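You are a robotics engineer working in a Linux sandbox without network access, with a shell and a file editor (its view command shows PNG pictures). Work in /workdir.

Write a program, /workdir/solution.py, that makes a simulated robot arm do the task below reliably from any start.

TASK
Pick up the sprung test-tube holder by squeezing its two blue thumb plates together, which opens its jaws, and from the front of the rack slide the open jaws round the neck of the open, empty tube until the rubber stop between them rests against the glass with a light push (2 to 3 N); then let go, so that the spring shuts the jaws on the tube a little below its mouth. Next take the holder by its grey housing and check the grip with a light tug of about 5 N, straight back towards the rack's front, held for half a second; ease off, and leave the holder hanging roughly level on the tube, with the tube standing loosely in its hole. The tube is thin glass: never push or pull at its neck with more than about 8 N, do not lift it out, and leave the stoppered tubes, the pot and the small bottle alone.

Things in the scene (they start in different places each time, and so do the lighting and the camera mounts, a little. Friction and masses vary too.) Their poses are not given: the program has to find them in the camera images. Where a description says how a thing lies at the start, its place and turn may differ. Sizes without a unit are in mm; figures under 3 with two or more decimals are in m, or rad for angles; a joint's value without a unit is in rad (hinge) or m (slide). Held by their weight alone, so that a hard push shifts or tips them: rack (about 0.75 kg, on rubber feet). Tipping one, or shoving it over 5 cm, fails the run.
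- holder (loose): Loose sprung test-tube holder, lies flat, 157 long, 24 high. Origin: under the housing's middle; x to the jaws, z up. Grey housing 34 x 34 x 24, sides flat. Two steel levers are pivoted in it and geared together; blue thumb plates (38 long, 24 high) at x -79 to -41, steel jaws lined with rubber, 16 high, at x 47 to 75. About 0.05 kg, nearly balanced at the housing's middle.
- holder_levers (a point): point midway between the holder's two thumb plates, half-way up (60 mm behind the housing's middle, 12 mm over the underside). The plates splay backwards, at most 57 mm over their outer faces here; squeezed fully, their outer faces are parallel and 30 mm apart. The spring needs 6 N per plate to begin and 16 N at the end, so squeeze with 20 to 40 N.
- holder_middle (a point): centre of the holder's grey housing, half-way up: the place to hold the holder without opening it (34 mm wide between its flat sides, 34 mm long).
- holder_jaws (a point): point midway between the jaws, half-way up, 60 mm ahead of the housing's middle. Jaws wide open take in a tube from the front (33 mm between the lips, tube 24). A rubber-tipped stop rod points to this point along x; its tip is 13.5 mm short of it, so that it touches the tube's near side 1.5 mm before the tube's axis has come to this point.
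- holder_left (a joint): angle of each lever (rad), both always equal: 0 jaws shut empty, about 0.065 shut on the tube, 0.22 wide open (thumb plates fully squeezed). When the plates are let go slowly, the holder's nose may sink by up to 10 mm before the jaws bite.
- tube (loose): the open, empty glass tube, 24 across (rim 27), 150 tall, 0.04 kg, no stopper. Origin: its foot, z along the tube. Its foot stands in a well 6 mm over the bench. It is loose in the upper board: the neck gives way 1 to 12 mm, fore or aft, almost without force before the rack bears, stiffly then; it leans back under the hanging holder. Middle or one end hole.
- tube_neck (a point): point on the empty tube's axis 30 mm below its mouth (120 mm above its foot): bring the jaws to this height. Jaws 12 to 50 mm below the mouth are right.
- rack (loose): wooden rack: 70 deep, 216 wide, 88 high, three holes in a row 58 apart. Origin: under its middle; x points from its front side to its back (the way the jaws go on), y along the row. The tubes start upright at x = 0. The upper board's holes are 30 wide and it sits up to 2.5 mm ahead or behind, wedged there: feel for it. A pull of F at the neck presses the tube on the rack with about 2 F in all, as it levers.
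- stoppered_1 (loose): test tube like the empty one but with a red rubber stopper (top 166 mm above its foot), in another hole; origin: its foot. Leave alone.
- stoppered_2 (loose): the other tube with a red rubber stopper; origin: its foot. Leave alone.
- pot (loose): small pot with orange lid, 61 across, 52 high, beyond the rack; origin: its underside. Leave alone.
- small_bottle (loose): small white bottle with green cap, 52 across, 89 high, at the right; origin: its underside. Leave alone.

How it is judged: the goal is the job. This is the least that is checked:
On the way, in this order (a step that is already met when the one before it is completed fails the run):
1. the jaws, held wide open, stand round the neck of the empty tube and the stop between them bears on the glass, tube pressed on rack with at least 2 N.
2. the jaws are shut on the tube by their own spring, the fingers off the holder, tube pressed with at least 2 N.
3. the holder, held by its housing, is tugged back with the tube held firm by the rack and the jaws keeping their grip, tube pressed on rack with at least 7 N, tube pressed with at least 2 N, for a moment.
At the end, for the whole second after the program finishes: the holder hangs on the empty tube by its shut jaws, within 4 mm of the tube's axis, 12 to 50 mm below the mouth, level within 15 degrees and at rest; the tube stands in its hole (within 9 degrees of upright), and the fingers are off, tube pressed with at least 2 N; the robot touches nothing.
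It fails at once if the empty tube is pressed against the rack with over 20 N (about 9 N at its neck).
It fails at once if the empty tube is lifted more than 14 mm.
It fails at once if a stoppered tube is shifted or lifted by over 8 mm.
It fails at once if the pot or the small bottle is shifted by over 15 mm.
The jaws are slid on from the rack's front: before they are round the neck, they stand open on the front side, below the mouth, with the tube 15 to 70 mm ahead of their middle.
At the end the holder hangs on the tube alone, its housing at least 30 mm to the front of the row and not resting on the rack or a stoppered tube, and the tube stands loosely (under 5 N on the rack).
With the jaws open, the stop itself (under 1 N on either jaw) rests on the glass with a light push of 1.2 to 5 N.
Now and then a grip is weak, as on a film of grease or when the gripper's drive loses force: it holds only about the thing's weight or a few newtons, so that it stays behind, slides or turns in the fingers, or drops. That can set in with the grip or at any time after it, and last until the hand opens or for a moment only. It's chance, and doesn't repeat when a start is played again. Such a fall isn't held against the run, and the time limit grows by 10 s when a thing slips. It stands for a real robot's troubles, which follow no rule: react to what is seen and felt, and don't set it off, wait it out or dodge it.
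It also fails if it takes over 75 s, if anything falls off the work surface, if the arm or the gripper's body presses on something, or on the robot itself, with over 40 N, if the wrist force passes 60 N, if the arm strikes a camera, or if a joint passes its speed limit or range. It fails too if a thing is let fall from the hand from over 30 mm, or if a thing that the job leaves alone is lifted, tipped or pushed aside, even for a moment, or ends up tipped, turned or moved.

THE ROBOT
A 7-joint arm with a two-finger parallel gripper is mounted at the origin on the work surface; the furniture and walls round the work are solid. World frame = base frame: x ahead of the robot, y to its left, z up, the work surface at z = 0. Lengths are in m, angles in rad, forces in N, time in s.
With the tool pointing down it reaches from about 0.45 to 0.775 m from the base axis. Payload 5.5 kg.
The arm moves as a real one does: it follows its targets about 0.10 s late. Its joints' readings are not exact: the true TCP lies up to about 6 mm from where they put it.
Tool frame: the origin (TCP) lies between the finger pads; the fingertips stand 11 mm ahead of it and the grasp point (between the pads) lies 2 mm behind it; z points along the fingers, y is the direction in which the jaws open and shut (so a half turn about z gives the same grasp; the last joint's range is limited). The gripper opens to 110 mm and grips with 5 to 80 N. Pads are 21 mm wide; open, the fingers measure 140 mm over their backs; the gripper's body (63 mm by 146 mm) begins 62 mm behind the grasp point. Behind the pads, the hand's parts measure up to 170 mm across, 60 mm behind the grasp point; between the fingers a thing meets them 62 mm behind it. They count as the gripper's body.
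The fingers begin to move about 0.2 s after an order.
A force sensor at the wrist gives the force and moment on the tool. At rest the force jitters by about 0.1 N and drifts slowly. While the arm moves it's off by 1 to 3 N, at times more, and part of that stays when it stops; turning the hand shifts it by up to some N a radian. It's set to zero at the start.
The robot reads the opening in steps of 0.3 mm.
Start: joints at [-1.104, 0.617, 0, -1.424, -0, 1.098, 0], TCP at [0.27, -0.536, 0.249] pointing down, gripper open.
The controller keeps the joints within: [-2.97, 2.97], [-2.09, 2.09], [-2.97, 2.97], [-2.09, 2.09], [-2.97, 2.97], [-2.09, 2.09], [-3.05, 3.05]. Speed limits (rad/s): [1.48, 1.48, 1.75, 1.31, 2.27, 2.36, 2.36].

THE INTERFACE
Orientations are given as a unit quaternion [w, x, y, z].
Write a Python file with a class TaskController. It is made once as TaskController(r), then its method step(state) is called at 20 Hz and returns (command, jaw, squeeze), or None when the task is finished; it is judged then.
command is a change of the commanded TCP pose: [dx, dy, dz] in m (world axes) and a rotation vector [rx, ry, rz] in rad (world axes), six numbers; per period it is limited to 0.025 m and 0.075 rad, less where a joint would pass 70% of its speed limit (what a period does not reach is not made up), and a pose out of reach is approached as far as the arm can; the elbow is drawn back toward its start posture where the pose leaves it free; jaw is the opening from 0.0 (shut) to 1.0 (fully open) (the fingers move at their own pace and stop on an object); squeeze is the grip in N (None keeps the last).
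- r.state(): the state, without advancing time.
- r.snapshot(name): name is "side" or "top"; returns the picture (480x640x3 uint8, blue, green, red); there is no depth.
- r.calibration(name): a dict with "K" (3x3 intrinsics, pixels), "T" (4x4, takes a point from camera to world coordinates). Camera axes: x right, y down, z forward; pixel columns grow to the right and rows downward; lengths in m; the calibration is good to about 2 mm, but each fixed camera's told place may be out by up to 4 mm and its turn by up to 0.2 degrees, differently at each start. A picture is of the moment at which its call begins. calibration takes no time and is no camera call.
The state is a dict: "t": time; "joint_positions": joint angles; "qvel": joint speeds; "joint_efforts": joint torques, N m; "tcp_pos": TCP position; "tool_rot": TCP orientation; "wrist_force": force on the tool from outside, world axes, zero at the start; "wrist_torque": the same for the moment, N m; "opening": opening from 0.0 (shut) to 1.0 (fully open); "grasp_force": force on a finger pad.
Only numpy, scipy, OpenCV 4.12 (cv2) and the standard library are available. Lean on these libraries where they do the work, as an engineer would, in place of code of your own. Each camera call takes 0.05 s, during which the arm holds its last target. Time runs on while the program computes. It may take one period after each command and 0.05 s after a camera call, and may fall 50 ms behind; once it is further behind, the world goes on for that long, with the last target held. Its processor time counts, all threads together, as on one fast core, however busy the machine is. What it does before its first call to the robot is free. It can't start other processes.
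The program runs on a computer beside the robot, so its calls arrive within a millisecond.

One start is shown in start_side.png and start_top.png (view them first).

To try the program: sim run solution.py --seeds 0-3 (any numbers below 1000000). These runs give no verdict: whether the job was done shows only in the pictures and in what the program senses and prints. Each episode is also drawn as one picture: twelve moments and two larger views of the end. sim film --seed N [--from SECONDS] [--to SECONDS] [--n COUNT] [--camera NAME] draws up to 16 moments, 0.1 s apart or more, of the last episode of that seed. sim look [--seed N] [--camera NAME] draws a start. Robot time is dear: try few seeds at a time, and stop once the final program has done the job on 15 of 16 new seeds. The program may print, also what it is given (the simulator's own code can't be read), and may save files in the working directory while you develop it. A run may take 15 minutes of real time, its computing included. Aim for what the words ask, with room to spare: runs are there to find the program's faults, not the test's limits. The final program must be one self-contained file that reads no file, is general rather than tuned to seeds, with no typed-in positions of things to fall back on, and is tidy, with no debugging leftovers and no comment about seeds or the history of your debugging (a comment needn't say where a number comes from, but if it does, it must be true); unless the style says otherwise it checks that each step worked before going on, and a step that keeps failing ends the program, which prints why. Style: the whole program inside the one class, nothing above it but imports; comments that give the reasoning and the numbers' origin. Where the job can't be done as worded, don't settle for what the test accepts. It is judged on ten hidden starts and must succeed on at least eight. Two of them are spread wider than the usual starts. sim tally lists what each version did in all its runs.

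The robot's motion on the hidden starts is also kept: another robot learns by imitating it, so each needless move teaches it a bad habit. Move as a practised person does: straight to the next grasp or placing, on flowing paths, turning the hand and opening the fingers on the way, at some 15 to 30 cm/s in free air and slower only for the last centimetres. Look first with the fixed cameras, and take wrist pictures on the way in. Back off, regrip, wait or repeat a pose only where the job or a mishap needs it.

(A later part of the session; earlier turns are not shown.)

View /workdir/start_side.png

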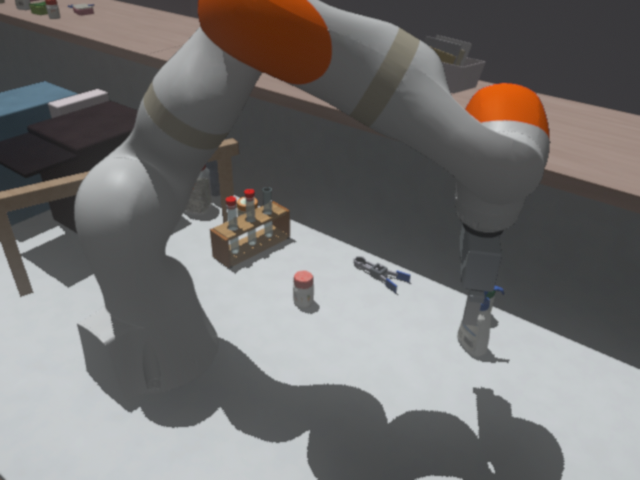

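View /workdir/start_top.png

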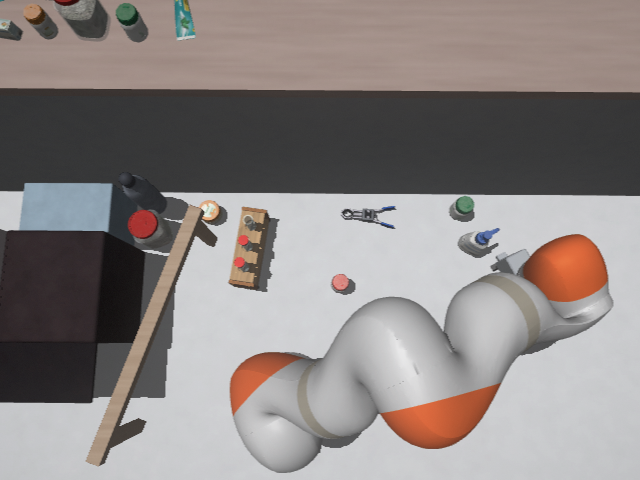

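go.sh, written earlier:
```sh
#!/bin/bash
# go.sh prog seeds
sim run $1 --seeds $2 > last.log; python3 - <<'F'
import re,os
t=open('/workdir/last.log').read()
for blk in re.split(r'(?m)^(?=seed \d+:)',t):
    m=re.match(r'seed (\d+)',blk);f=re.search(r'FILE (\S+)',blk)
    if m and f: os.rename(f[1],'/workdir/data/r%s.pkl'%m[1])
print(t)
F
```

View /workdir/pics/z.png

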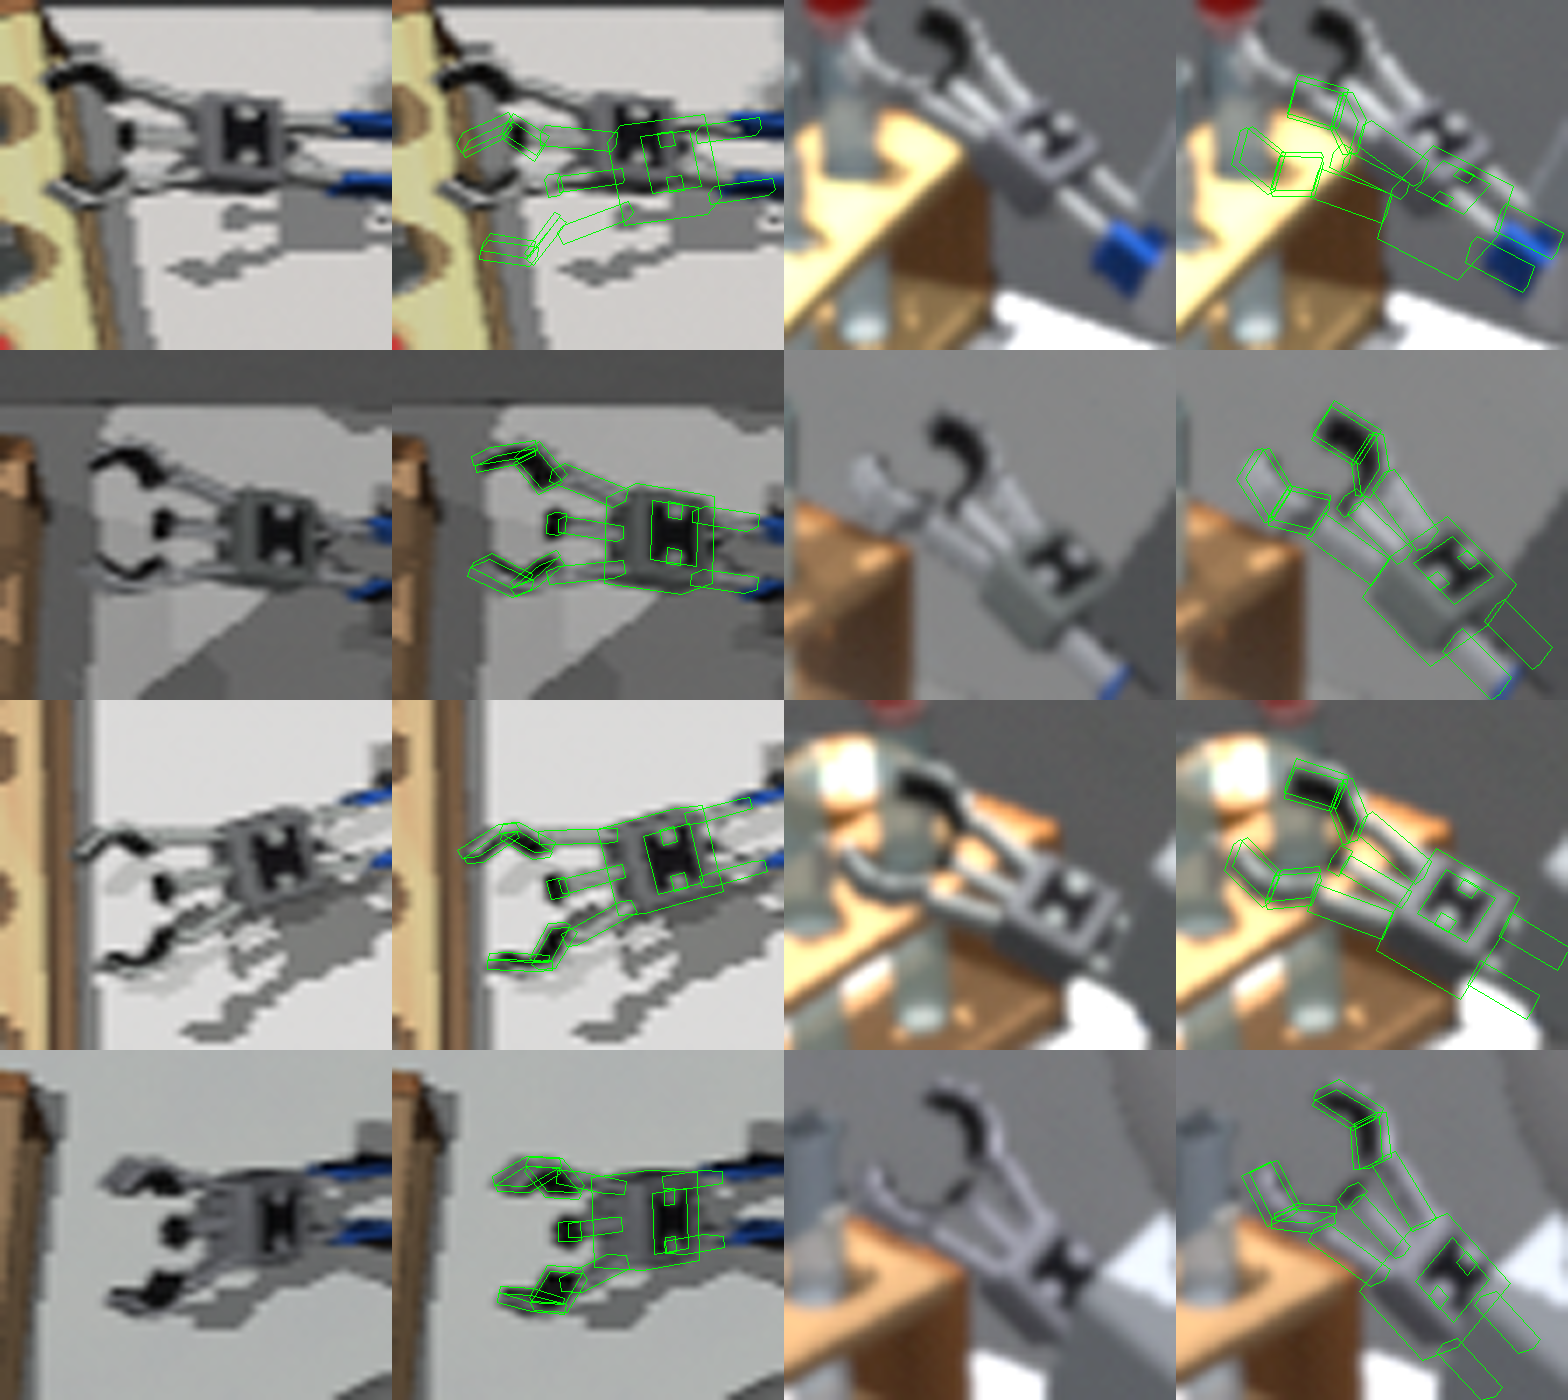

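```bash
cd /workdir && cat -n solution.py
```

```bash
cd /workdir && cat dev.py go.sh ov5.py ev.py st.py injf.sh; ls data | head -100
```

```text
     1	import itertools
     2	
     3	import cv2
     4	import numpy as np
     5	from scipy.interpolate import BSpline
     6	from scipy.optimize import least_squares
     7	from scipy.spatial.transform import Rotation
     8	
     9	
    10	class TaskController:
    11	    """Clips the sprung holder on the empty tube and checks its grip.
    12	
    13	    The job is a chain of steps (pick, carry, inspect, slide_on, let_go, tug). Each is a generator
    14	    that yields one command per period, checks its own result and returns the step to do next.
    15	
    16	    A hand pose is [x, y, z, heading, pitch, roll]: the TCP, the way the jaws point, and the hand's
    17	    tilt from straight down (positive pitch tips the jaws down). The holder's own coordinates start
    18	    at the housing's centre, x to the jaws, z up.
    19	    """
    20	
    21	    class Mishap(Exception):
    22	        """A step went wrong in a way that another attempt may mend."""
    23	
    24	    class GiveUp(Exception):
    25	        """The job cannot go on."""
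    26	
    27	    DT = 0.05
    28	    UP = np.array([0.0, 0.0, 1.0])
    29	
    30	    # From the task's description.
    31	    STROKE = 0.110                   # the gripper's full opening
    32	    PLATES_X, JAWS_X = -0.060, 0.060
    33	    HALF_HEIGHT = 0.012              # of the holder
    34	    WIDE_OPEN, ON_TUBE = 0.22, 0.065  # lever angles
    35	    SQUEEZED, HOUSING = 0.030, 0.034  # widths between the pads
    36	    NECK_Z, STOPPER_Z = 0.126, 0.172  # 120 and 166 mm above a foot that stands 6 mm up
    37	    HOLE_SPACING = 0.058
    38	    PLAY = 0.013                     # the neck gives way 1 mm one way if it gives 12 mm the other
    39	    PUSH, TUG = 2.3, 5.0             # the push keeps to the low end, as the rack rocks at about 2.5 N
    40	
    41	    # The arm's links (0.36, 0.42, 0.40 and 0.273 m to the TCP) reproduce its start pose. With the
    42	    # elbow 0.02 rad short of its limit, the wrist is then 0.418 m from the shoulder.
    43	    SHOULDER = np.array([0.0, 0.0, 0.36])
    44	    TOOL_LENGTH = 0.273
    45	    MIN_REACH = 0.418
    46	    SENSOR_ARM = 0.19                # force sensor to TCP: moment over force, measured in pushes
    47	
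    48	    STANDOFF = 0.045                 # tube ahead of the jaws' middle; the lips are then 18 mm clear
    49	    DROOP = 0.07                     # a hanging holder's tail-down angle, as seen in pictures
    50	    LEVELLING = 0.1                  # lifting its tail by this much kept the rack still at 5 N
    51	
    52	    def __init__(self, r):
    53	        self.r = r
    54	        self.state = None
    55	        self.jaw, self.squeeze = 1.0, 35.0
    56	        self.gripping = None  # the width of what the fingers were last shut on
    57	        self.parts = self.holder_parts()
    58	        self.script = self.job()
    59	
    60	    def step(self, state):
    61	        self.state = state
    62	        try:
    63	            return next(self.script), self.jaw, self.squeeze
    64	        except StopIteration:
    65	            return None
    66	        except self.GiveUp as why:
    67	            print(f"{state['t']:.1f} s: giving up: {why}")
    68	            return None
    69	
    70	    # ------------------------------------------------------------------ the job
    71	
    72	    def job(self):
    73	        self.sync()
    74	        x_axis = self.sent_rot.apply([1, 0, 0])
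    75	        self.flip = 0.0  # tool's turn less the heading: a half turn gives the same grasp
    76	        self.pose = np.r_[self.sent_pos, np.arctan2(x_axis[1], x_axis[0]), 0.0, 0.0]
    77	        self.home = self.pose.copy()
    78	        step, failed = self.pick, []
    79	        while step:
    80	            try:
    81	                step = yield from step()
    82	            except self.Mishap as what:
    83	                failed.append(step.__name__)
    84	                print(f"{self.state['t']:.1f} s: {step.__name__}: {what}")
    85	                if failed.count(step.__name__) > 3:
    86	                    raise self.GiveUp(f"{step.__name__} keeps failing") from what
    87	                step = self.recover
    88	
    89	    def pick(self):
    90	        """Look at the scene, which the arm leaves in view, and squeeze the thumb plates."""
    91	        self.at_rack = self.pushed = False
    92	        self.survey()
    93	        holder = self.find_holder(self.backdrop["top"])
    94	        if holder is None:
    95	            # It may lie under the arm's image: swing the arm further aside for a second look.
    96	            aside = Rotation.from_euler("Z", -0.35).apply(self.pose[:3])
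    97	            yield from self.follow(self.spline([self.pose, np.r_[aside, self.pose[3] - 0.35, 0, 0]]))
    98	            yield from self.settle()
    99	            holder = self.find_holder(self.look("top"))
   100	        if holder is None:
   101	            raise self.GiveUp("the holder is not seen lying flat on the bench")
   102	        self.grasp = self.choose_grasp(*holder)
   103	        self.grip_pitch, self.grip_height = self.grasp[4], self.grasp[2] - self.HALF_HEIGHT
   104	        self.jaw = 0.086 / self.STROKE  # 12 mm of room beside each splayed plate
   105	        yield from self.follow(self.plan_descent(self.grasp))
   106	        try:
   107	            yield from self.grip(self.SQUEEZED, 35.0)
   108	        except self.Mishap as what:
   109	            if self.width() < self.SQUEEZED:
   110	                raise
   111	            print(f"{self.state['t']:.1f} s: pick: {what}")  # the holder is still between the fingers
   112	            yield from self.release(0.086)
   113	            yield from self.grip(self.SQUEEZED, 35.0)
   114	        return self.carry
   115	
   116	    def carry(self):
   117	        yield from self.follow(self.plan_carry(self.viewpoint()), self.check_plates)
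   118	        return self.inspect
   119	
   120	    def inspect(self):
   121	        """Measure where the jaws are, in the same cameras that saw the tube.
   122	
   123	        Arm and cameras together can be 10 mm out, and friction locks the holder up to 4 degrees
   124	        askew between the pads, while the lips clear the tube by only 4.5 mm a side.
   125	        """
   126	        yield from self.settle()
   127	        self.check_plates()
   128	        if not self.see_held(self.look("top"), self.look("side")):
   129	            raise self.Mishap("the holder has turned in the fingers")
   130	        return self.slide_on
   131	
   132	    def slide_on(self):
   133	        """Level the holder, slide it on until the rack bears, and push lightly."""
   134	        self.standoff = self.choose_approach(self.neck - self.error, self.grip_pitch - self.held_pitch, self.pose[3])
   135	        ahead = self.direction(self.standoff[3])
   136	        left = np.cross(self.UP, ahead)
   137	        seat = self.standoff - [0, 0, 0, self.held_yaw, 0, 0]
   138	        # The measured error is partly the arm's and partly the grip's, which turns with the hand.
   139	        levelling = self.attitude(seat) * self.attitude(self.pose).inv()
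   140	        error = (self.error + levelling.apply(self.error)) / 2
   141	        seat[:3] = self.neck - self.attitude(seat).apply(self.held_jaws) - error
   142	
   143	        def at(gap):
   144	            return seat - np.r_[gap * ahead, 0, 0, 0]
   145	
   146	        # The contact is stiff (3 to 4 N/mm) and the arm late, so the speed falls where a lip could
   147	        # meet the glass, and again where the stop will.
   148	        gaps, speeds = [0.0, 0.008, 0.028, self.STANDOFF], [0.008, 0.014, 0.015, 0.035]
   149	        gap = self.STANDOFF
   150	        self.at_rack, self.pushed, self.lean = True, False, self.PLAY / 2
   151	        yield from self.follow(self.spline([self.pose, at(gap + 0.016), at(gap + 0.008), at(gap)]),
   152	                               self.check_plates, end_speed=speeds[-1])
   153	        forces, moments = [], []
   154	        while True:
   155	            self.check_plates()
   156	            forces.append(self.state["wrist_force"])
   157	            moments.append(self.state["wrist_torque"])
   158	            # The moment shows a push with a tenth of the force reading's noise. Its zero follows
   159	            # the last 0.7 s; the threshold is higher while the arm still slows down.
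   160	            felt = (moments[-1] - np.median(moments[-14:], 0)) @ left / self.SENSOR_ARM
   161	            if felt > (0.4 if gap < 0.031 else 1.5):
   162	                break
   163	            if gap < -self.PLAY - 0.007:
   164	                raise self.Mishap("the stop met no tube")
   165	            if len(forces) == 7:  # the levelling is over: make up for any command that was clipped
   166	                lead = (self.sent_pos - self.state["tcp_pos"]) @ ahead
   167	                self.sync()
   168	                self.sent_pos += lead * ahead
   169	            gap -= np.interp(gap, gaps, speeds) * self.DT
   170	            yield self.go(at(gap))
   171	        # Take back the distance by which the target had run ahead of the arm.
   172	        yield self.shift(ahead * ((self.state["tcp_pos"] - self.pose[:3]) @ ahead))
   173	        if gap > 0.007:
   174	            raise self.Mishap("the holder met something before the tube was between the jaws")
   175	
   176	        zero, touch, pushes = np.mean(forces[-16:-3], 0), self.pose[:3].copy(), []
   177	        for _ in range(40):
   178	            self.check_plates()
   179	            pushes.append((zero - self.state["wrist_force"]) @ ahead)
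   180	            if len(pushes) >= 6 and abs(np.mean(pushes[-6:]) - self.PUSH) < 0.2:
   181	                break
   182	            # Past 2 mm it is the rack or the grip that gives way: go no further.
   183	            room = 0.002 - (self.pose[:3] - touch) @ ahead
   184	            yield self.shift(ahead * min(0.0001 * (self.PUSH - pushes[-1]), room))
   185	        self.lean = (self.pose - seat)[:3] @ ahead
   186	        if not 1.6 < np.mean(pushes[-6:]) < 4.0:
   187	            raise self.Mishap("the push did not build up")
   188	        self.pushed = True
   189	        return self.let_go
   190	
   191	    def let_go(self):
   192	        """Open in one go, so that the jaws bite before the nose sinks, and see what hangs there."""
   193	        yield from self.release(0.075)
   194	        yield from self.wait(0.2)  # the tube tips forward under the holder's weight
   195	        self.hanging = self.see_hanging(self.look("side"))
   196	        if self.hanging is None:
   197	            print(f"{self.state['t']:.1f} s: the holder is not on the tube")
   198	            return self.stand_clear
   199	        return self.tug if self.pushed and self.hangs_well(*self.hanging) else self.retake
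   200	
   201	    def tug(self):
   202	        """Take the housing, tug, ease off and leave.
   203	
   204	        A plain pull at the neck rocks the rack on its front feet from under 3 N on. To reach 5 N
   205	        with the rack at rest, the hand bears down on the tube and levels the drooping holder, so
   206	        that the jaws carry part of the tipping moment. That needs a hard grip on the housing.
   207	        """
   208	        middle, attitude = self.hanging
   209	        # 3 mm forward keeps the pads off the levers behind the housing, which would open the
   210	        # jaws; 4 mm up keeps the gripper's body over the stoppers.
   211	        grasp = self.pose_at(middle + attitude.apply([0.003, 0, 0.004]), attitude)
   212	        yield from self.follow(self.spline([self.pose, grasp]), top_speed=0.15)
   213	        yield from self.wait(0.15)
   214	        self.jaw, self.squeeze = 0.0, 70.0
   215	        readings = []
   216	        for _ in range(4):  # the force's zero, at rest, in the 0.2 s before the fingers move
   217	            yield self.hold()
   218	            readings.append(self.state["wrist_force"])
   219	        zero = np.mean(readings[1:], 0)
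   220	        yield from self.grip(self.HOUSING, 70.0)
   221	
   222	        pulls = []
   223	        for i in range(50):
   224	            pulls.append((self.state["wrist_force"] - zero) @ self.inward)
   225	            if not self.holding(self.HOUSING) or self.held_for(pulls) > self.TUG - 0.45:
   226	                break
   227	            yield self.pull(min(1.0, (i + 1) / 16), zero, grasp)
   228	        # If the rack gives way all the same, 3.5 N (7 N on the rack) still proves the grip.
   229	        reached, effort = self.held_for(pulls), min(1.0, i / 16)
   230	        for i in range(35):
   231	            yield self.pull(max(0.0, effort - (i + 1) / 12), zero, grasp)
   232	            if i >= 12 and np.linalg.norm(self.state["wrist_force"] - zero) < 1.2:
   233	                break
   234	        if reached < 3.5:
   235	            raise self.Mishap(f"the tug reached only {reached:.1f} N")
   236	
   237	        yield from self.release(0.065)
   238	        up = self.pose + np.r_[0.04 * self.UP, 0, 0, 0]
   239	        yield from self.follow(self.spline([self.pose, up, up + np.r_[0.03 * self.UP - 0.02 * self.inward, 0, 0, 0]]))
   240	        yield from self.settle()
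   241	        self.hanging = self.see_hanging(self.look("side"))
   242	        if self.hanging is None or not self.hangs_well(*self.hanging):
   243	            self.pushed = False
   244	            raise self.Mishap("the holder does not hang as it should after the tug")
   245	        print(f"{self.state['t']:.1f} s: done; tugged with {reached:.1f} N")
   246	        return None
   247	
   248	    def pull(self, effort, zero, grasp):
   249	        """One period of the tug at an effort of 0 to 1, by force control on the housing."""
   250	        axes = np.array([self.inward, self.row, self.UP])
   251	        force = axes @ (self.state["wrist_force"] - zero)
   252	        # Bearing down comes first, so that the tube's foot does not skid; with the pull it makes
   253	        # 6.4 N at the neck. The gains suit the measured stiffnesses of 4, 3 and 10 N/mm.
   254	        wanted = np.array([self.TUG * effort, 0.0, 4.0 * min(2 * effort, 1.0)])
   255	        move = np.clip((force - wanted) * [0.00012, 0.00005, 0.00004], -0.0004, 0.0004)
   256	        # Travel is limited, lest a slipping grip or a yielding rack be followed.
   257	        gone = axes @ (self.pose - grasp)[:3] - self.pose[4] * self.JAWS_X * self.UP
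   258	        move = np.clip(gone + move, [-0.007, -0.004, -0.007], [0.004, 0.004, 0.003]) - gone
   259	        tilt = self.LEVELLING * effort * effort * (3 - 2 * effort) - self.pose[4]
   260	        move[2] += tilt * self.JAWS_X  # about the jaws
   261	        return self.go(self.pose + np.r_[move @ axes, 0, tilt, 0])
   262	
   263	    @staticmethod
   264	    def held_for(pulls):
   265	        """The pull that has been kept up through the last half second and a little more."""
< truncated lines 266-706 >
   707	                width = np.linalg.norm(a - b)  # 57 mm over the outer faces, less a plate's thickness
   708	                if abs(width - 0.052) < 0.007 and np.linalg.norm(a[:2]) < 0.78:
   709	                    ahead = np.cross(a - b, self.UP) / width
   710	                    spine = (a + b) / 2 + np.outer(np.linspace(0.045, 0.125, 9), ahead)
   711	                    found.append((self.sample("top", detail, spine).min(), (a + b) / 2, ahead))
   712	            if found and max(f[0] for f in found) > 0.03:
   713	                break
   714	        else:
   715	            return None
   716	        _, plates, ahead = max(found, key=lambda f: f[0])
   717	        middle = np.r_[plates[:2], self.HALF_HEIGHT] + 0.058 * ahead
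   718	
   719	        def place(x):
   720	            return middle + np.r_[0.001 * x[:2], 0], np.arctan2(ahead[1], ahead[0]) + 0.02 * x[2]
   721	
   722	        def model(x):
   723	            where, heading = place(x)
   724	            return self.plate_solids("top", where, Rotation.from_euler("Z", heading), 0.0)
   725	        return place(self.fit("top", top, (1, 0, -1), model, np.zeros(3), plates, 37))
   726	
   727	    def see_held(self, top, side):
   728	        """Fit the held holder's shift, yaw and pitch to both pictures; False if it is not about right."""
   729	        hand, images, size = self.attitude(self.pose), {"top": top, "side": side}, 49
   730	
   731	        # The unknowns x are in mm (shift) and in steps of 0.012 rad (yaw, pitch about the pads).
   732	        def turn(x):
   733	            return Rotation.from_euler("ZY", [0.012 * x[2], 0.012 * x[3] - self.grip_pitch])
   734	
   735	        def in_hand(x, along):
   736	            return turn(x).apply([along - self.PLATES_X, 0, -self.grip_height])
   737	
   738	        def place(x, along):
   739	            return self.pose[:3] + np.r_[0.001 * x[:2], 0] + hand.apply(in_hand(x, along))
   740	
   741	        def window(name, x):
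   742	            return np.round(self.project(name, place(x, 0.03)))
   743	
   744	        def layers(name, x, centre):
   745	            solids = self.holder_solids(name, place(x, 0), hand * turn(x)) + self.hand_solids(np.r_[0.001 * x[:2], 0])
   746	            return self.render(name, solids, centre, size, 4)
   747	
   748	        def grey(image, centre, margin=0):
   749	            return cv2.getRectSubPix(image, (size + 2 * margin,) * 2, tuple(centre)).mean(2)
   750	
   751	        def fine(image):  # the thin parts remain, broad shadows go
   752	            return image - cv2.GaussianBlur(image, (0, 0), 2.5)
   753	
   754	        def compare(name, x, centre):
   755	            cover = layers(name, x, centre)
   756	            outline = cv2.dilate(cover[..., 1:6].sum(2), np.ones((3, 3)))
   757	            cover[..., 0] *= grey(self.backdrop[name], centre) / 100
   758	            seen = fine(grey(images[name], centre))
   759	            return fine(cover), seen / seen.std(), outline
   760	
   761	        def misfit(name, x, centre):
   762	            return self.unexplained(*compare(name, x, centre)[:2])
   763	
   764	        def likeness(name, x, centre):  # how much the holder explains, within its outline, that the background can't
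   765	            cover, seen, outline = compare(name, x, centre)
   766	            without = fine(np.dstack([grey(self.backdrop[name], centre) / 100, layers(name, x, centre)[..., 6]]))
   767	            left = [self.unexplained(model * outline[..., None], seen * outline).var() for model in (cover, without)]
   768	            return 1 - left[0] / (left[1] + 1e-6)
   769	
   770	        # For each pitch the top picture gives shift and yaw; the side picture then tells the pitch.
   771	        shades = np.float32([1.0, 0.15, 0.35, 0.85, 0.3, 0.6, 0.45])  # of each layer, the bench being 1
   772	        guesses = []
   773	        for pitch in range(-15, 21, 5):
   774	            matches = []
   775	            for yaw in (-4.5, 0.0, 4.5):
   776	                x = np.array([0.0, 0.0, yaw, pitch])
   777	                centre, point = window("top", x), place(x, 0.03)
   778	                scores = cv2.matchTemplate(fine(np.log(grey(top, centre, 7) + 10)),
   779	                                           fine(np.log(layers("top", x, centre) @ shades + 0.05)), cv2.TM_CCOEFF_NORMED)
   780	                _, score, _, spot = cv2.minMaxLoc(scores)
   781	                x[:2] = 1000 * (self.unproject("top", self.project("top", point) + spot - 7, point[2]) - point)[:2]
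   782	                matches.append((score, x))
   783	            score, x = max(matches, key=lambda match: match[0])
   784	            guesses.append((score - misfit("side", x, window("side", x)).var(), x))
   785	        x = max(guesses, key=lambda guess: guess[0])[1]
   786	        centres = {name: window(name, x) for name in images}
   787	        x = self.minimise(lambda x: np.concatenate([misfit(name, x, centres[name]) for name in images]), x)
   788	
   789	        self.error = np.r_[0.001 * x[:2], 0]  # seen less reckoned
   790	        self.held_yaw, self.held_pitch = 0.012 * x[2:]
   791	        self.held_jaws = in_hand(x, self.JAWS_X)
   792	        # Right fits scored 0.85 to 1.45, and fits with a deliberately wrong pitch under 0.7.
   793	        return sum(likeness(name, x, centres[name]) for name in images) > 0.7 and abs(self.held_pitch) < 0.2
   794	
   795	    def see_hanging(self, side):
   796	        """Centre and attitude of the holder on the tube, from its plates; None if they are not there."""
   797	        heading = self.standoff[3]
   798	        # The jaws are on the tube, which has tipped from its far stop to its near one. That leaves
   799	        # two unknowns for the one camera: their height (mm) and the turn about the tube (0.008 rad).
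   800	        jaws = self.neck + (self.lean - self.PLAY) * self.direction(heading)
   801	
   802	        def place(x):
   803	            attitude = Rotation.from_euler("ZY", [heading + 0.008 * x[1], -self.DROOP])
   804	            return jaws + 0.001 * x[0] * self.UP - attitude.apply([self.JAWS_X, 0, 0]), attitude
   805	
   806	        def plates(x):
   807	            middle, attitude = place(x)
   808	            return middle + attitude.apply([self.PLATES_X, 0, 0])
   809	
   810	        centre = self.project("side", plates([-8, 0]))
   811	        v, u = np.nonzero(self.purity(cv2.getRectSubPix(side, (61, 49), tuple(centre)), 0) > 0.15)
   812	        if len(u) < 50:  # a plate covers about 100 pixels
   813	            return None
   814	        blue = centre + [u.mean() - 30, v.mean() - 24]
   815	        guess = least_squares(lambda x: self.project("side", plates(x)) - blue, np.zeros(2)).x
   816	
   817	        def model(x):
   818	            return self.plate_solids("side", *place(x), self.ON_TUBE) + self.hand_solids(self.error)
   819	        x = self.fit("side", side, (1, 0, -1), model, guess, plates(guess), 41)
   820	        # The jaws can only be between the upper board and the mouth.
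   821	        return place(x) if -36 < x[0] < 30 and abs(x[1]) < 90 else None
   822	
   823	    def fit_stopper(self, name, image, guess):
   824	        """A stopper's top centre. Its shape (a cone on a plug) was measured in pictures."""
   825	        angles = np.linspace(0, 2 * np.pi, 20, endpoint=False)
   826	        circle = np.c_[np.cos(angles), np.sin(angles), np.zeros(20)]
   827	
   828	        def model(x):
   829	            def cone(*rings):
   830	                return np.array([radius * circle + np.r_[guess[:2] + 0.001 * x, z] for radius, z in rings])
   831	            return [(cone((0.0105, 0.146), (0.0105, 0.157)), 1, 1),
   832	                    (cone((0.0112, 0.157), (0.0128, self.STOPPER_Z)), 2, 3)]
   833	        # This mix of colours is blind to grey, to the wood and to the pot's orange lid.
   834	        x = self.fit(name, image, (1, -2, 1), model, np.zeros(2), np.r_[guess[:2], 0.164], 21)
   835	        return np.r_[guess[:2] + 0.001 * x, self.STOPPER_Z]
   836	
   837	    # ------------------------------------------------------------------ fitting shapes to pictures
   838	    # A pixel is nearly 3 mm, so places are refined by drawing a shape and moving it until it
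   839	    # explains the picture. A solid is (lower and upper ring, layer of its sides, layer of its top);
   840	    # each layer's shade is free, so the lighting does not matter.
   841	
   842	    @staticmethod
   843	    def box(x, y, z):
   844	        return np.array([[(x[0], y[0], h), (x[1], y[0], h), (x[1], y[1], h), (x[0], y[1], h)] for h in z])
   845	
   846	    def holder_parts(self):
   847	        """The wide-open holder without its plates, in mm, as measured in averaged top pictures."""
   848	        def bar(p, q, thickness, half_height):
   849	            p, q = np.array(p), np.array(q)
   850	            across = np.array([p[1] - q[1], q[0] - p[0]]) * thickness / 2 / np.linalg.norm(q - p)
   851	            return np.array([[np.r_[corner, z] for corner in (p - across, q - across, q + across, p + across)]
   852	                             for z in (-half_height, half_height)])
   853	
   854	        black, steel, grey = (1, 1), (2, 3), (4, 5)
   855	        parts = [(bar((17, 0), (42, 0), 5, 2.5), steel), (bar((42, 0), (46.5, 0), 7, 3.5), black)]  # the stop
   856	        for s in (1, -1):
   857	            pivot, swing = np.array([0, 9 * s, 0]), Rotation.from_euler("Z", s * self.WIDE_OPEN).as_matrix().T
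   858	            for p, q, thickness, half_height, material in (  # arm, jaw and lining, shut
   859	                    ((18, 10), (46, 10), 5, 5, steel), ((46, 6), (60, 14), 3.5, 8, steel),
   860	                    ((60, 14), (77, 4.5), 3.5, 8, steel), ((47, 3), (60, 11), 2.4, 8, black),
   861	                    ((60, 11), (75, 2), 2.4, 8, black)):
   862	                shut = bar((p[0], s * p[1]), (q[0], s * q[1]), thickness, half_height)
   863	                parts.append(((shut - pivot) @ swing + pivot, material))
   864	            parts.append((bar((-41, 12.5 * s), (-17, 12.5 * s), 4.5, 5), steel))
   865	        # Last come the housing and, on its top, a black panel and two pivot pins.
   866	        parts += [(bar((-17, 0), (17, 0), 34, 12), grey), (self.box((-10, 10), (-11.5, 11.5), (12, 12)), black)]
   867	        return parts + [(self.box((-3, 3), (6 * s, 12 * s), (12, 12)), steel) for s in (1, -1)]
   868	
   869	    def holder_solids(self, name, middle, attitude):
   870	        rings = 0.001 * np.array([part for part, _ in self.parts]) @ attitude.as_matrix().T + middle
   871	        depth = np.linalg.norm(rings.mean((1, 2)) - self.cameras[name]["T"][:3, 3], axis=1)
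   872	        depth[-3:] = depth[-4]  # the marks are drawn straight after the housing
   873	        return [(rings[i], *self.parts[i][1]) for i in np.argsort(-depth, kind="stable")]
   874	
   875	    def plate_solids(self, name, middle, attitude, angle):
   876	        plates = []
   877	        for s in (1, -1):
   878	            pivot = np.array([0, s * 0.009, 0])
   879	            plate = self.box((-0.079, -0.041), (s * 0.0106, s * 0.015), (-0.012, 0.012)) - pivot
   880	            plate = plate @ Rotation.from_euler("Z", s * (angle - self.WIDE_OPEN)).as_matrix().T + pivot
   881	            plates.append(plate @ attitude.as_matrix().T + middle)
   882	        plates.sort(key=lambda plate: -np.linalg.norm(plate.mean((0, 1)) - self.cameras[name]["T"][:3, 3]))
   883	        return [(plates[0], 1, 2), (plates[1], 3, 2)]
   884	
   885	    def hand_solids(self, offset):
   886	        """What can hide the holder: the finger nearer the side camera, and the gripper's body."""
   887	        attitude = self.attitude(self.pose).as_matrix()
   888	        near = np.sign((self.cameras["side"]["T"][:3, 3] - self.pose[:3]) @ attitude[:, 1])
   889	        half = self.width() / 2
   890	        parts = [self.box((-0.0105, 0.0105), (near * half, near * (half + 0.015)), (-0.011, 0.064)),
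   891	                 self.box((-0.0315, 0.0315), (-0.073, 0.073), (0.064, 0.135))]
   892	        return [(part @ attitude.T + self.pose[:3] + offset, 6, 6) for part in parts]
   893	
   894	    def render(self, name, solids, centre, size, fineness):
   895	        """Each layer's share of each pixel in a window; layer 0 is the background."""
   896	        labels = np.zeros((fineness * size, fineness * size), np.uint8)
   897	        for rings, sides, top in solids:
   898	            outline = (self.project(name, rings) - centre + size / 2) * fineness - 0.5
   899	            outline = np.round(16 * outline).astype(np.int32)
   900	            cv2.fillConvexPoly(labels, cv2.convexHull(outline.reshape(-1, 2)), sides, shift=4)
   901	            cv2.fillConvexPoly(labels, outline[1], top, shift=4)
   902	        layers = [cv2.resize((labels == k).astype(np.float32), (size, size), interpolation=cv2.INTER_AREA)
   903	                  for k in range(7)]
   904	        blur = {"top": 0.4, "side": 0.85}[name]  # pixels; these fitted the stoppers best
   905	        return cv2.GaussianBlur(cv2.merge(layers), (0, 0), blur)
   906	
   907	    @staticmethod
   908	    def unexplained(layers, seen):
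   909	        """What is left of a picture when each layer is given its best shade."""
   910	        layers, seen = layers.reshape(seen.size, -1).astype(float), seen.ravel()
   911	        return layers @ np.linalg.solve(layers.T @ layers + 1e-3 * np.eye(layers.shape[1]), layers.T @ seen) - seen
   912	
   913	    @staticmethod
   914	    def minimise(residual, start):
   915	        def moved(change):
   916	            return residual(start + change)
   917	
   918	        def slopes(change):  # over a step wide enough not to feel the drawing's grain
   919	            return np.stack([moved(change + e) - moved(change - e) for e in 0.5 * np.eye(len(start))], 1)
   920	        return start + least_squares(moved, np.zeros(len(start)), slopes, method="lm", x_scale=1.0,
   921	                                     max_nfev=8, ftol=2e-3).x
   922	
   923	    def fit(self, name, image, colour, model, start, point, size):
   924	        """Fit a model to one mix of colours round a point, and return its unknowns."""
   925	        centre = np.round(self.project(name, point))
   926	        seen, behind = (cv2.getRectSubPix(picture, (size, size), tuple(centre)) @ np.float32(colour)
   927	                        for picture in (image, self.backdrop[name]))
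   928	
   929	        def residual(x):
   930	            layers = self.render(name, model(x), centre, size, 8)
   931	            if image is not self.backdrop[name]:  # the first picture shows what lies behind
   932	                layers = np.dstack([layers, layers[..., 0] * behind])
   933	            return self.unexplained(layers, seen)
   934	        return self.minimise(residual, start)
```

```text
import sys; sys.path.insert(0,'/workdir')
import numpy as np, pickle, os, cv2
import solution
np.set_printoptions(precision=3,suppress=True,linewidth=150)
class Rec:
    def __init__(s,r,o): s.r=r;s.o=o;s.pics=[]
    def calibration(s,n): return s.r.calibration(n)
    def state(s): return s.r.state()
    def snapshot(s,n):
        im=s.r.snapshot(n);o=s.o
        s.pics.append((n,im,o.phase(),{k:(v.copy() if hasattr(v,'copy') else v) for k,v in o.__dict__.items() if k not in('r','script','log','backdrop','rec','carry_path')}));return im
class Base(solution.TaskController):
    def __init__(s,r):
        s.rec=Rec(r,s);s.log=[];super().__init__(s.rec)
    def phase(s):
        f=sys._getframe();n=[]
        while f: n.append(f.f_code.co_name);f=f.f_back
        return '/'.join(n[2:n.index('job')][::-1]) if 'job' in n else ''
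    def step(s,st):
        out=super().step(st)
        g=s.script;n=[]
        while getattr(g,'gi_yieldfrom',None) is not None: g=g.gi_yieldfrom;n.append(g.__name__)
        s.log.append(('/'.join(n),st,s.pose.copy(),s.jaw))
        if out is None or len(s.log)%40==0:
            f='/workdir/data/e_%d.pkl'%os.getpid();pickle.dump((s.log,s.rec.pics),open(f,'wb'))
            if out is None or len(s.log)==40:print('FILE',f)
        return out
class TaskController(Base): pass
class TaskController(Base):
    def see_held(s,*a):
        ok=super().see_held(*a);print('held',ok,'err',s.error[:2]*1e3,'yaw/pitch',np.degrees([s.held_yaw,s.held_pitch]).round(1));return ok
    def see_hanging(s,*a):
        s.misfit=(s.purity(cv2.getRectSubPix(a[0],(61,49),tuple(s.project('side',s.neck-.125*s.direction(s.standoff[3])-[0,0,.017]))),0)>.15).sum();h=super().see_hanging(*a)
        if h is None: print('hang None')
        else: print('hang dz %.1f yaw %.1f blue %d lean %.1f'%((h[0]+h[1].apply([.06,0,0]))[2]*1e3-126,np.degrees(np.arcsin(h[1].apply([1,0,0])@s.row)),s.misfit,s.lean*1e3))
        return h
    def pull(s,e,zero,grasp):
        B=np.array([s.inward,s.row,s.UP]);s.H=getattr(s,'H',[])+[B@(s.state['wrist_force']-zero)]
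        if e<1 and getattr(s,'lt',0)>=1 and s.shot:
            im=s.look('side')
            print('TUG n',len(s.H),'F',np.mean(s.H[-10:],0).round(1),'sd',np.std(s.H[-10:],0).round(1),'max',np.max(s.H,0).round(1),'travel',(B@(s.pose-grasp)[:3]*1e3).round(1),'stoppers u px',np.array([s.project('side',s.fit_stopper('side',im,o[0]))-s.project('side',o[0]) for o in s.obstacles[2:4]])[:,0].round(2))
        s.lt=e;return super().pull(e,zero,grasp)
    shot=False
#!/bin/bash
# go.sh prog seeds
sim run $1 --seeds $2 > last.log; python3 - <<'F'
import re,os
t=open('/workdir/last.log').read()
for blk in re.split(r'(?m)^(?=seed \d+:)',t):
    m=re.match(r'seed (\d+)',blk);f=re.search(r'FILE (\S+)',blk)
    if m and f: os.rename(f[1],'/workdir/data/r%s.pkl'%m[1])
print(t)
F
from ov4 import *
from scipy.spatial.transform import Rotation
def prep(s,k=2):
    log,pics=pickle.load(open('data/r%s.pkl'%s,'rb'));c=restore(pics[k]);c.parts=c.holder_parts()
    c.backdrop={'top':bal(pics[k-2][1]),'side':bal(pics[k-1][1])};return c,pics[k:k+2]
if __name__=='__main__':
  rows=[]
  for s in sys.argv[1:]:
    c,P=prep(s);ok=c.see_held(bal(P[0][1]),bal(P[1][1]));H=c.attitude(c.pose);A=H*Rotation.from_euler('ZY',[c.held_yaw,c.held_pitch-c.grip_pitch])
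    j=c.pose[:3]+c.error+H.apply(c.held_jaws);m=j-A.apply([.06,0,0])
    rows.append(np.hstack([draw2(c,p[0],p[1],S,(m+j)/2,56,50,7) for p in P for S in([],c.holder_solids(p[0],m,A))]))
  cv2.imwrite('pics/z.png',np.vstack(rows))
from ov5 import *
for s in sys.argv[1:]:
    c,P=prep(s);g=c.grip_pitch;o=[]
    for dp in(0,.13,.3,.45,.9):
        c.grip_pitch=g+dp;ok=c.see_held(bal(P[0][1]),bal(P[1][1]));o.append('%.2f %.2f p%3.0f'%(*c.misfits,np.degrees(c.held_pitch)))
    c.grip_pitch=g;c.see_held(c.backdrop['top'],c.backdrop['side']);o.append('%.2f %.2f'%tuple(c.misfits))
    print(s,' | '.join(o))
from util import *
import sys,solution
from scipy.spatial.transform import Rotation as Rot
LIM=np.array([1.48,1.48,1.75,1.31,2.27,2.36,2.36])
for s in sys.argv[1:]:
    log,pics=pickle.load(open('data/r%s.pkl'%s,'rb'));c=pics[-1][3];o='%s:'%s
    sat={}
    for l in log:
        v=abs(l[1]['qvel'])/LIM
        if v.max()>.66: sat[l[0]]=int(v.argmax())+1
    S=[l for l in log if l[0]=='slide_on']
    if S:
        l=S[-1];h=l[2][3];a=np.array([np.cos(h),np.sin(h),0]);lf=np.cross([0,0,1],a)
        R=solution.TaskController.attitude(l[2])*Rot.from_euler('ZX',[c['flip'],np.pi]);dr=np.degrees((Rot.from_quat(l[1]['tool_rot'],scalar_first=True)*R.inv()).magnitude())
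        M=np.array([k[1]['wrist_torque'] for k in S[-70:]]);z=np.median(M[:30],0);P=(M-z)@lf/.19
        o+=' off %.1fmm %.2fdeg push peak %.1f end %.1f side %.1f'%(1e3*np.linalg.norm(l[1]['tcp_pos']-l[2][:3]),dr,P.max(),P[-3:].mean(),((M-z)@a/.19)[-3:].mean())
    G=[l for l in log if l[0]=='pick/grip'][-1];o+=' graspoff %.1f'%(1e3*np.linalg.norm(G[1]['tcp_pos']-G[2][:3]))
    o+=' q4 %.3f q7 %.2f'%(min(l[1]['joint_positions'][3] for l in log),max(abs(l[1]['joint_positions'][6]) for l in log))
    for ph in('pick/follow','carry/follow'):
        L=[l[1] for l in log if l[0]==ph];v=[np.linalg.norm(b['tcp_pos']-a['tcp_pos'])/(b['t']-a['t']) for a,b in zip(L,L[1:])];o+=' %s %.1fs v %.2f/%.2f'%(ph[:5],len(L)*.05,np.mean(v),np.max(v))
    print(o,sat)
inj () 
{ 
    sed "s#PHASE#$1#;s/START/$2/g;s/LEN/$3/;s/JAW/${5:-out[1]}/" inj.tmpl > inj.py;
    echo "== $*";
    ./go.sh inj.py $4-$4 | grep -v -e FILE -e '^$' -e printed -e ' run$'
}
r0.pkl
r1.pkl
r10.pkl
r100.pkl
r101.pkl
r102.pkl
r103.pkl
r104.pkl
r105.pkl
r106.pkl
r11.pkl
r12.pkl
r14.pkl
r18.pkl
r2.pkl
r20.pkl
r29.pkl
r3.pkl
r35.pkl
r39.pkl
r4.pkl
r41.pkl
r5.pkl
r53.pkl
r57.pkl
r6.pkl
r7.pkl
r8.pkl
r9.pkl
s0.pkl
s1.pkl
s10.pkl
s11.pkl
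s12.pkl
s13.pkl
s14.pkl
s15.pkl
s16.pkl
s17.pkl
s18.pkl
s19.pkl
s2.pkl
s20.pkl
s21.pkl
s22.pkl
s23.pkl
s24.pkl
s25.pkl
s26.pkl
s27.pkl
s28.pkl
s29.pkl
s3.pkl
s30.pkl
s31.pkl
s32.pkl
s33.pkl
s34.pkl
s35.pkl
s36.pkl
s37.pkl
s38.pkl
s39.pkl
s4.pkl
s40.pkl
s41.pkl
s42.pkl
s43.pkl
s44.pkl
s45.pkl
s46.pkl
s47.pkl
s48.pkl
s49.pkl
s5.pkl
s50.pkl
s51.pkl
s52.pkl
s53.pkl
s54.pkl
s55.pkl
s56.pkl
s57.pkl
s58.pkl
s59.pkl
s6.pkl
s60.pkl
s61.pkl
s62.pkl
s63.pkl
s7.pkl
s8.pkl
s9.pkl
```

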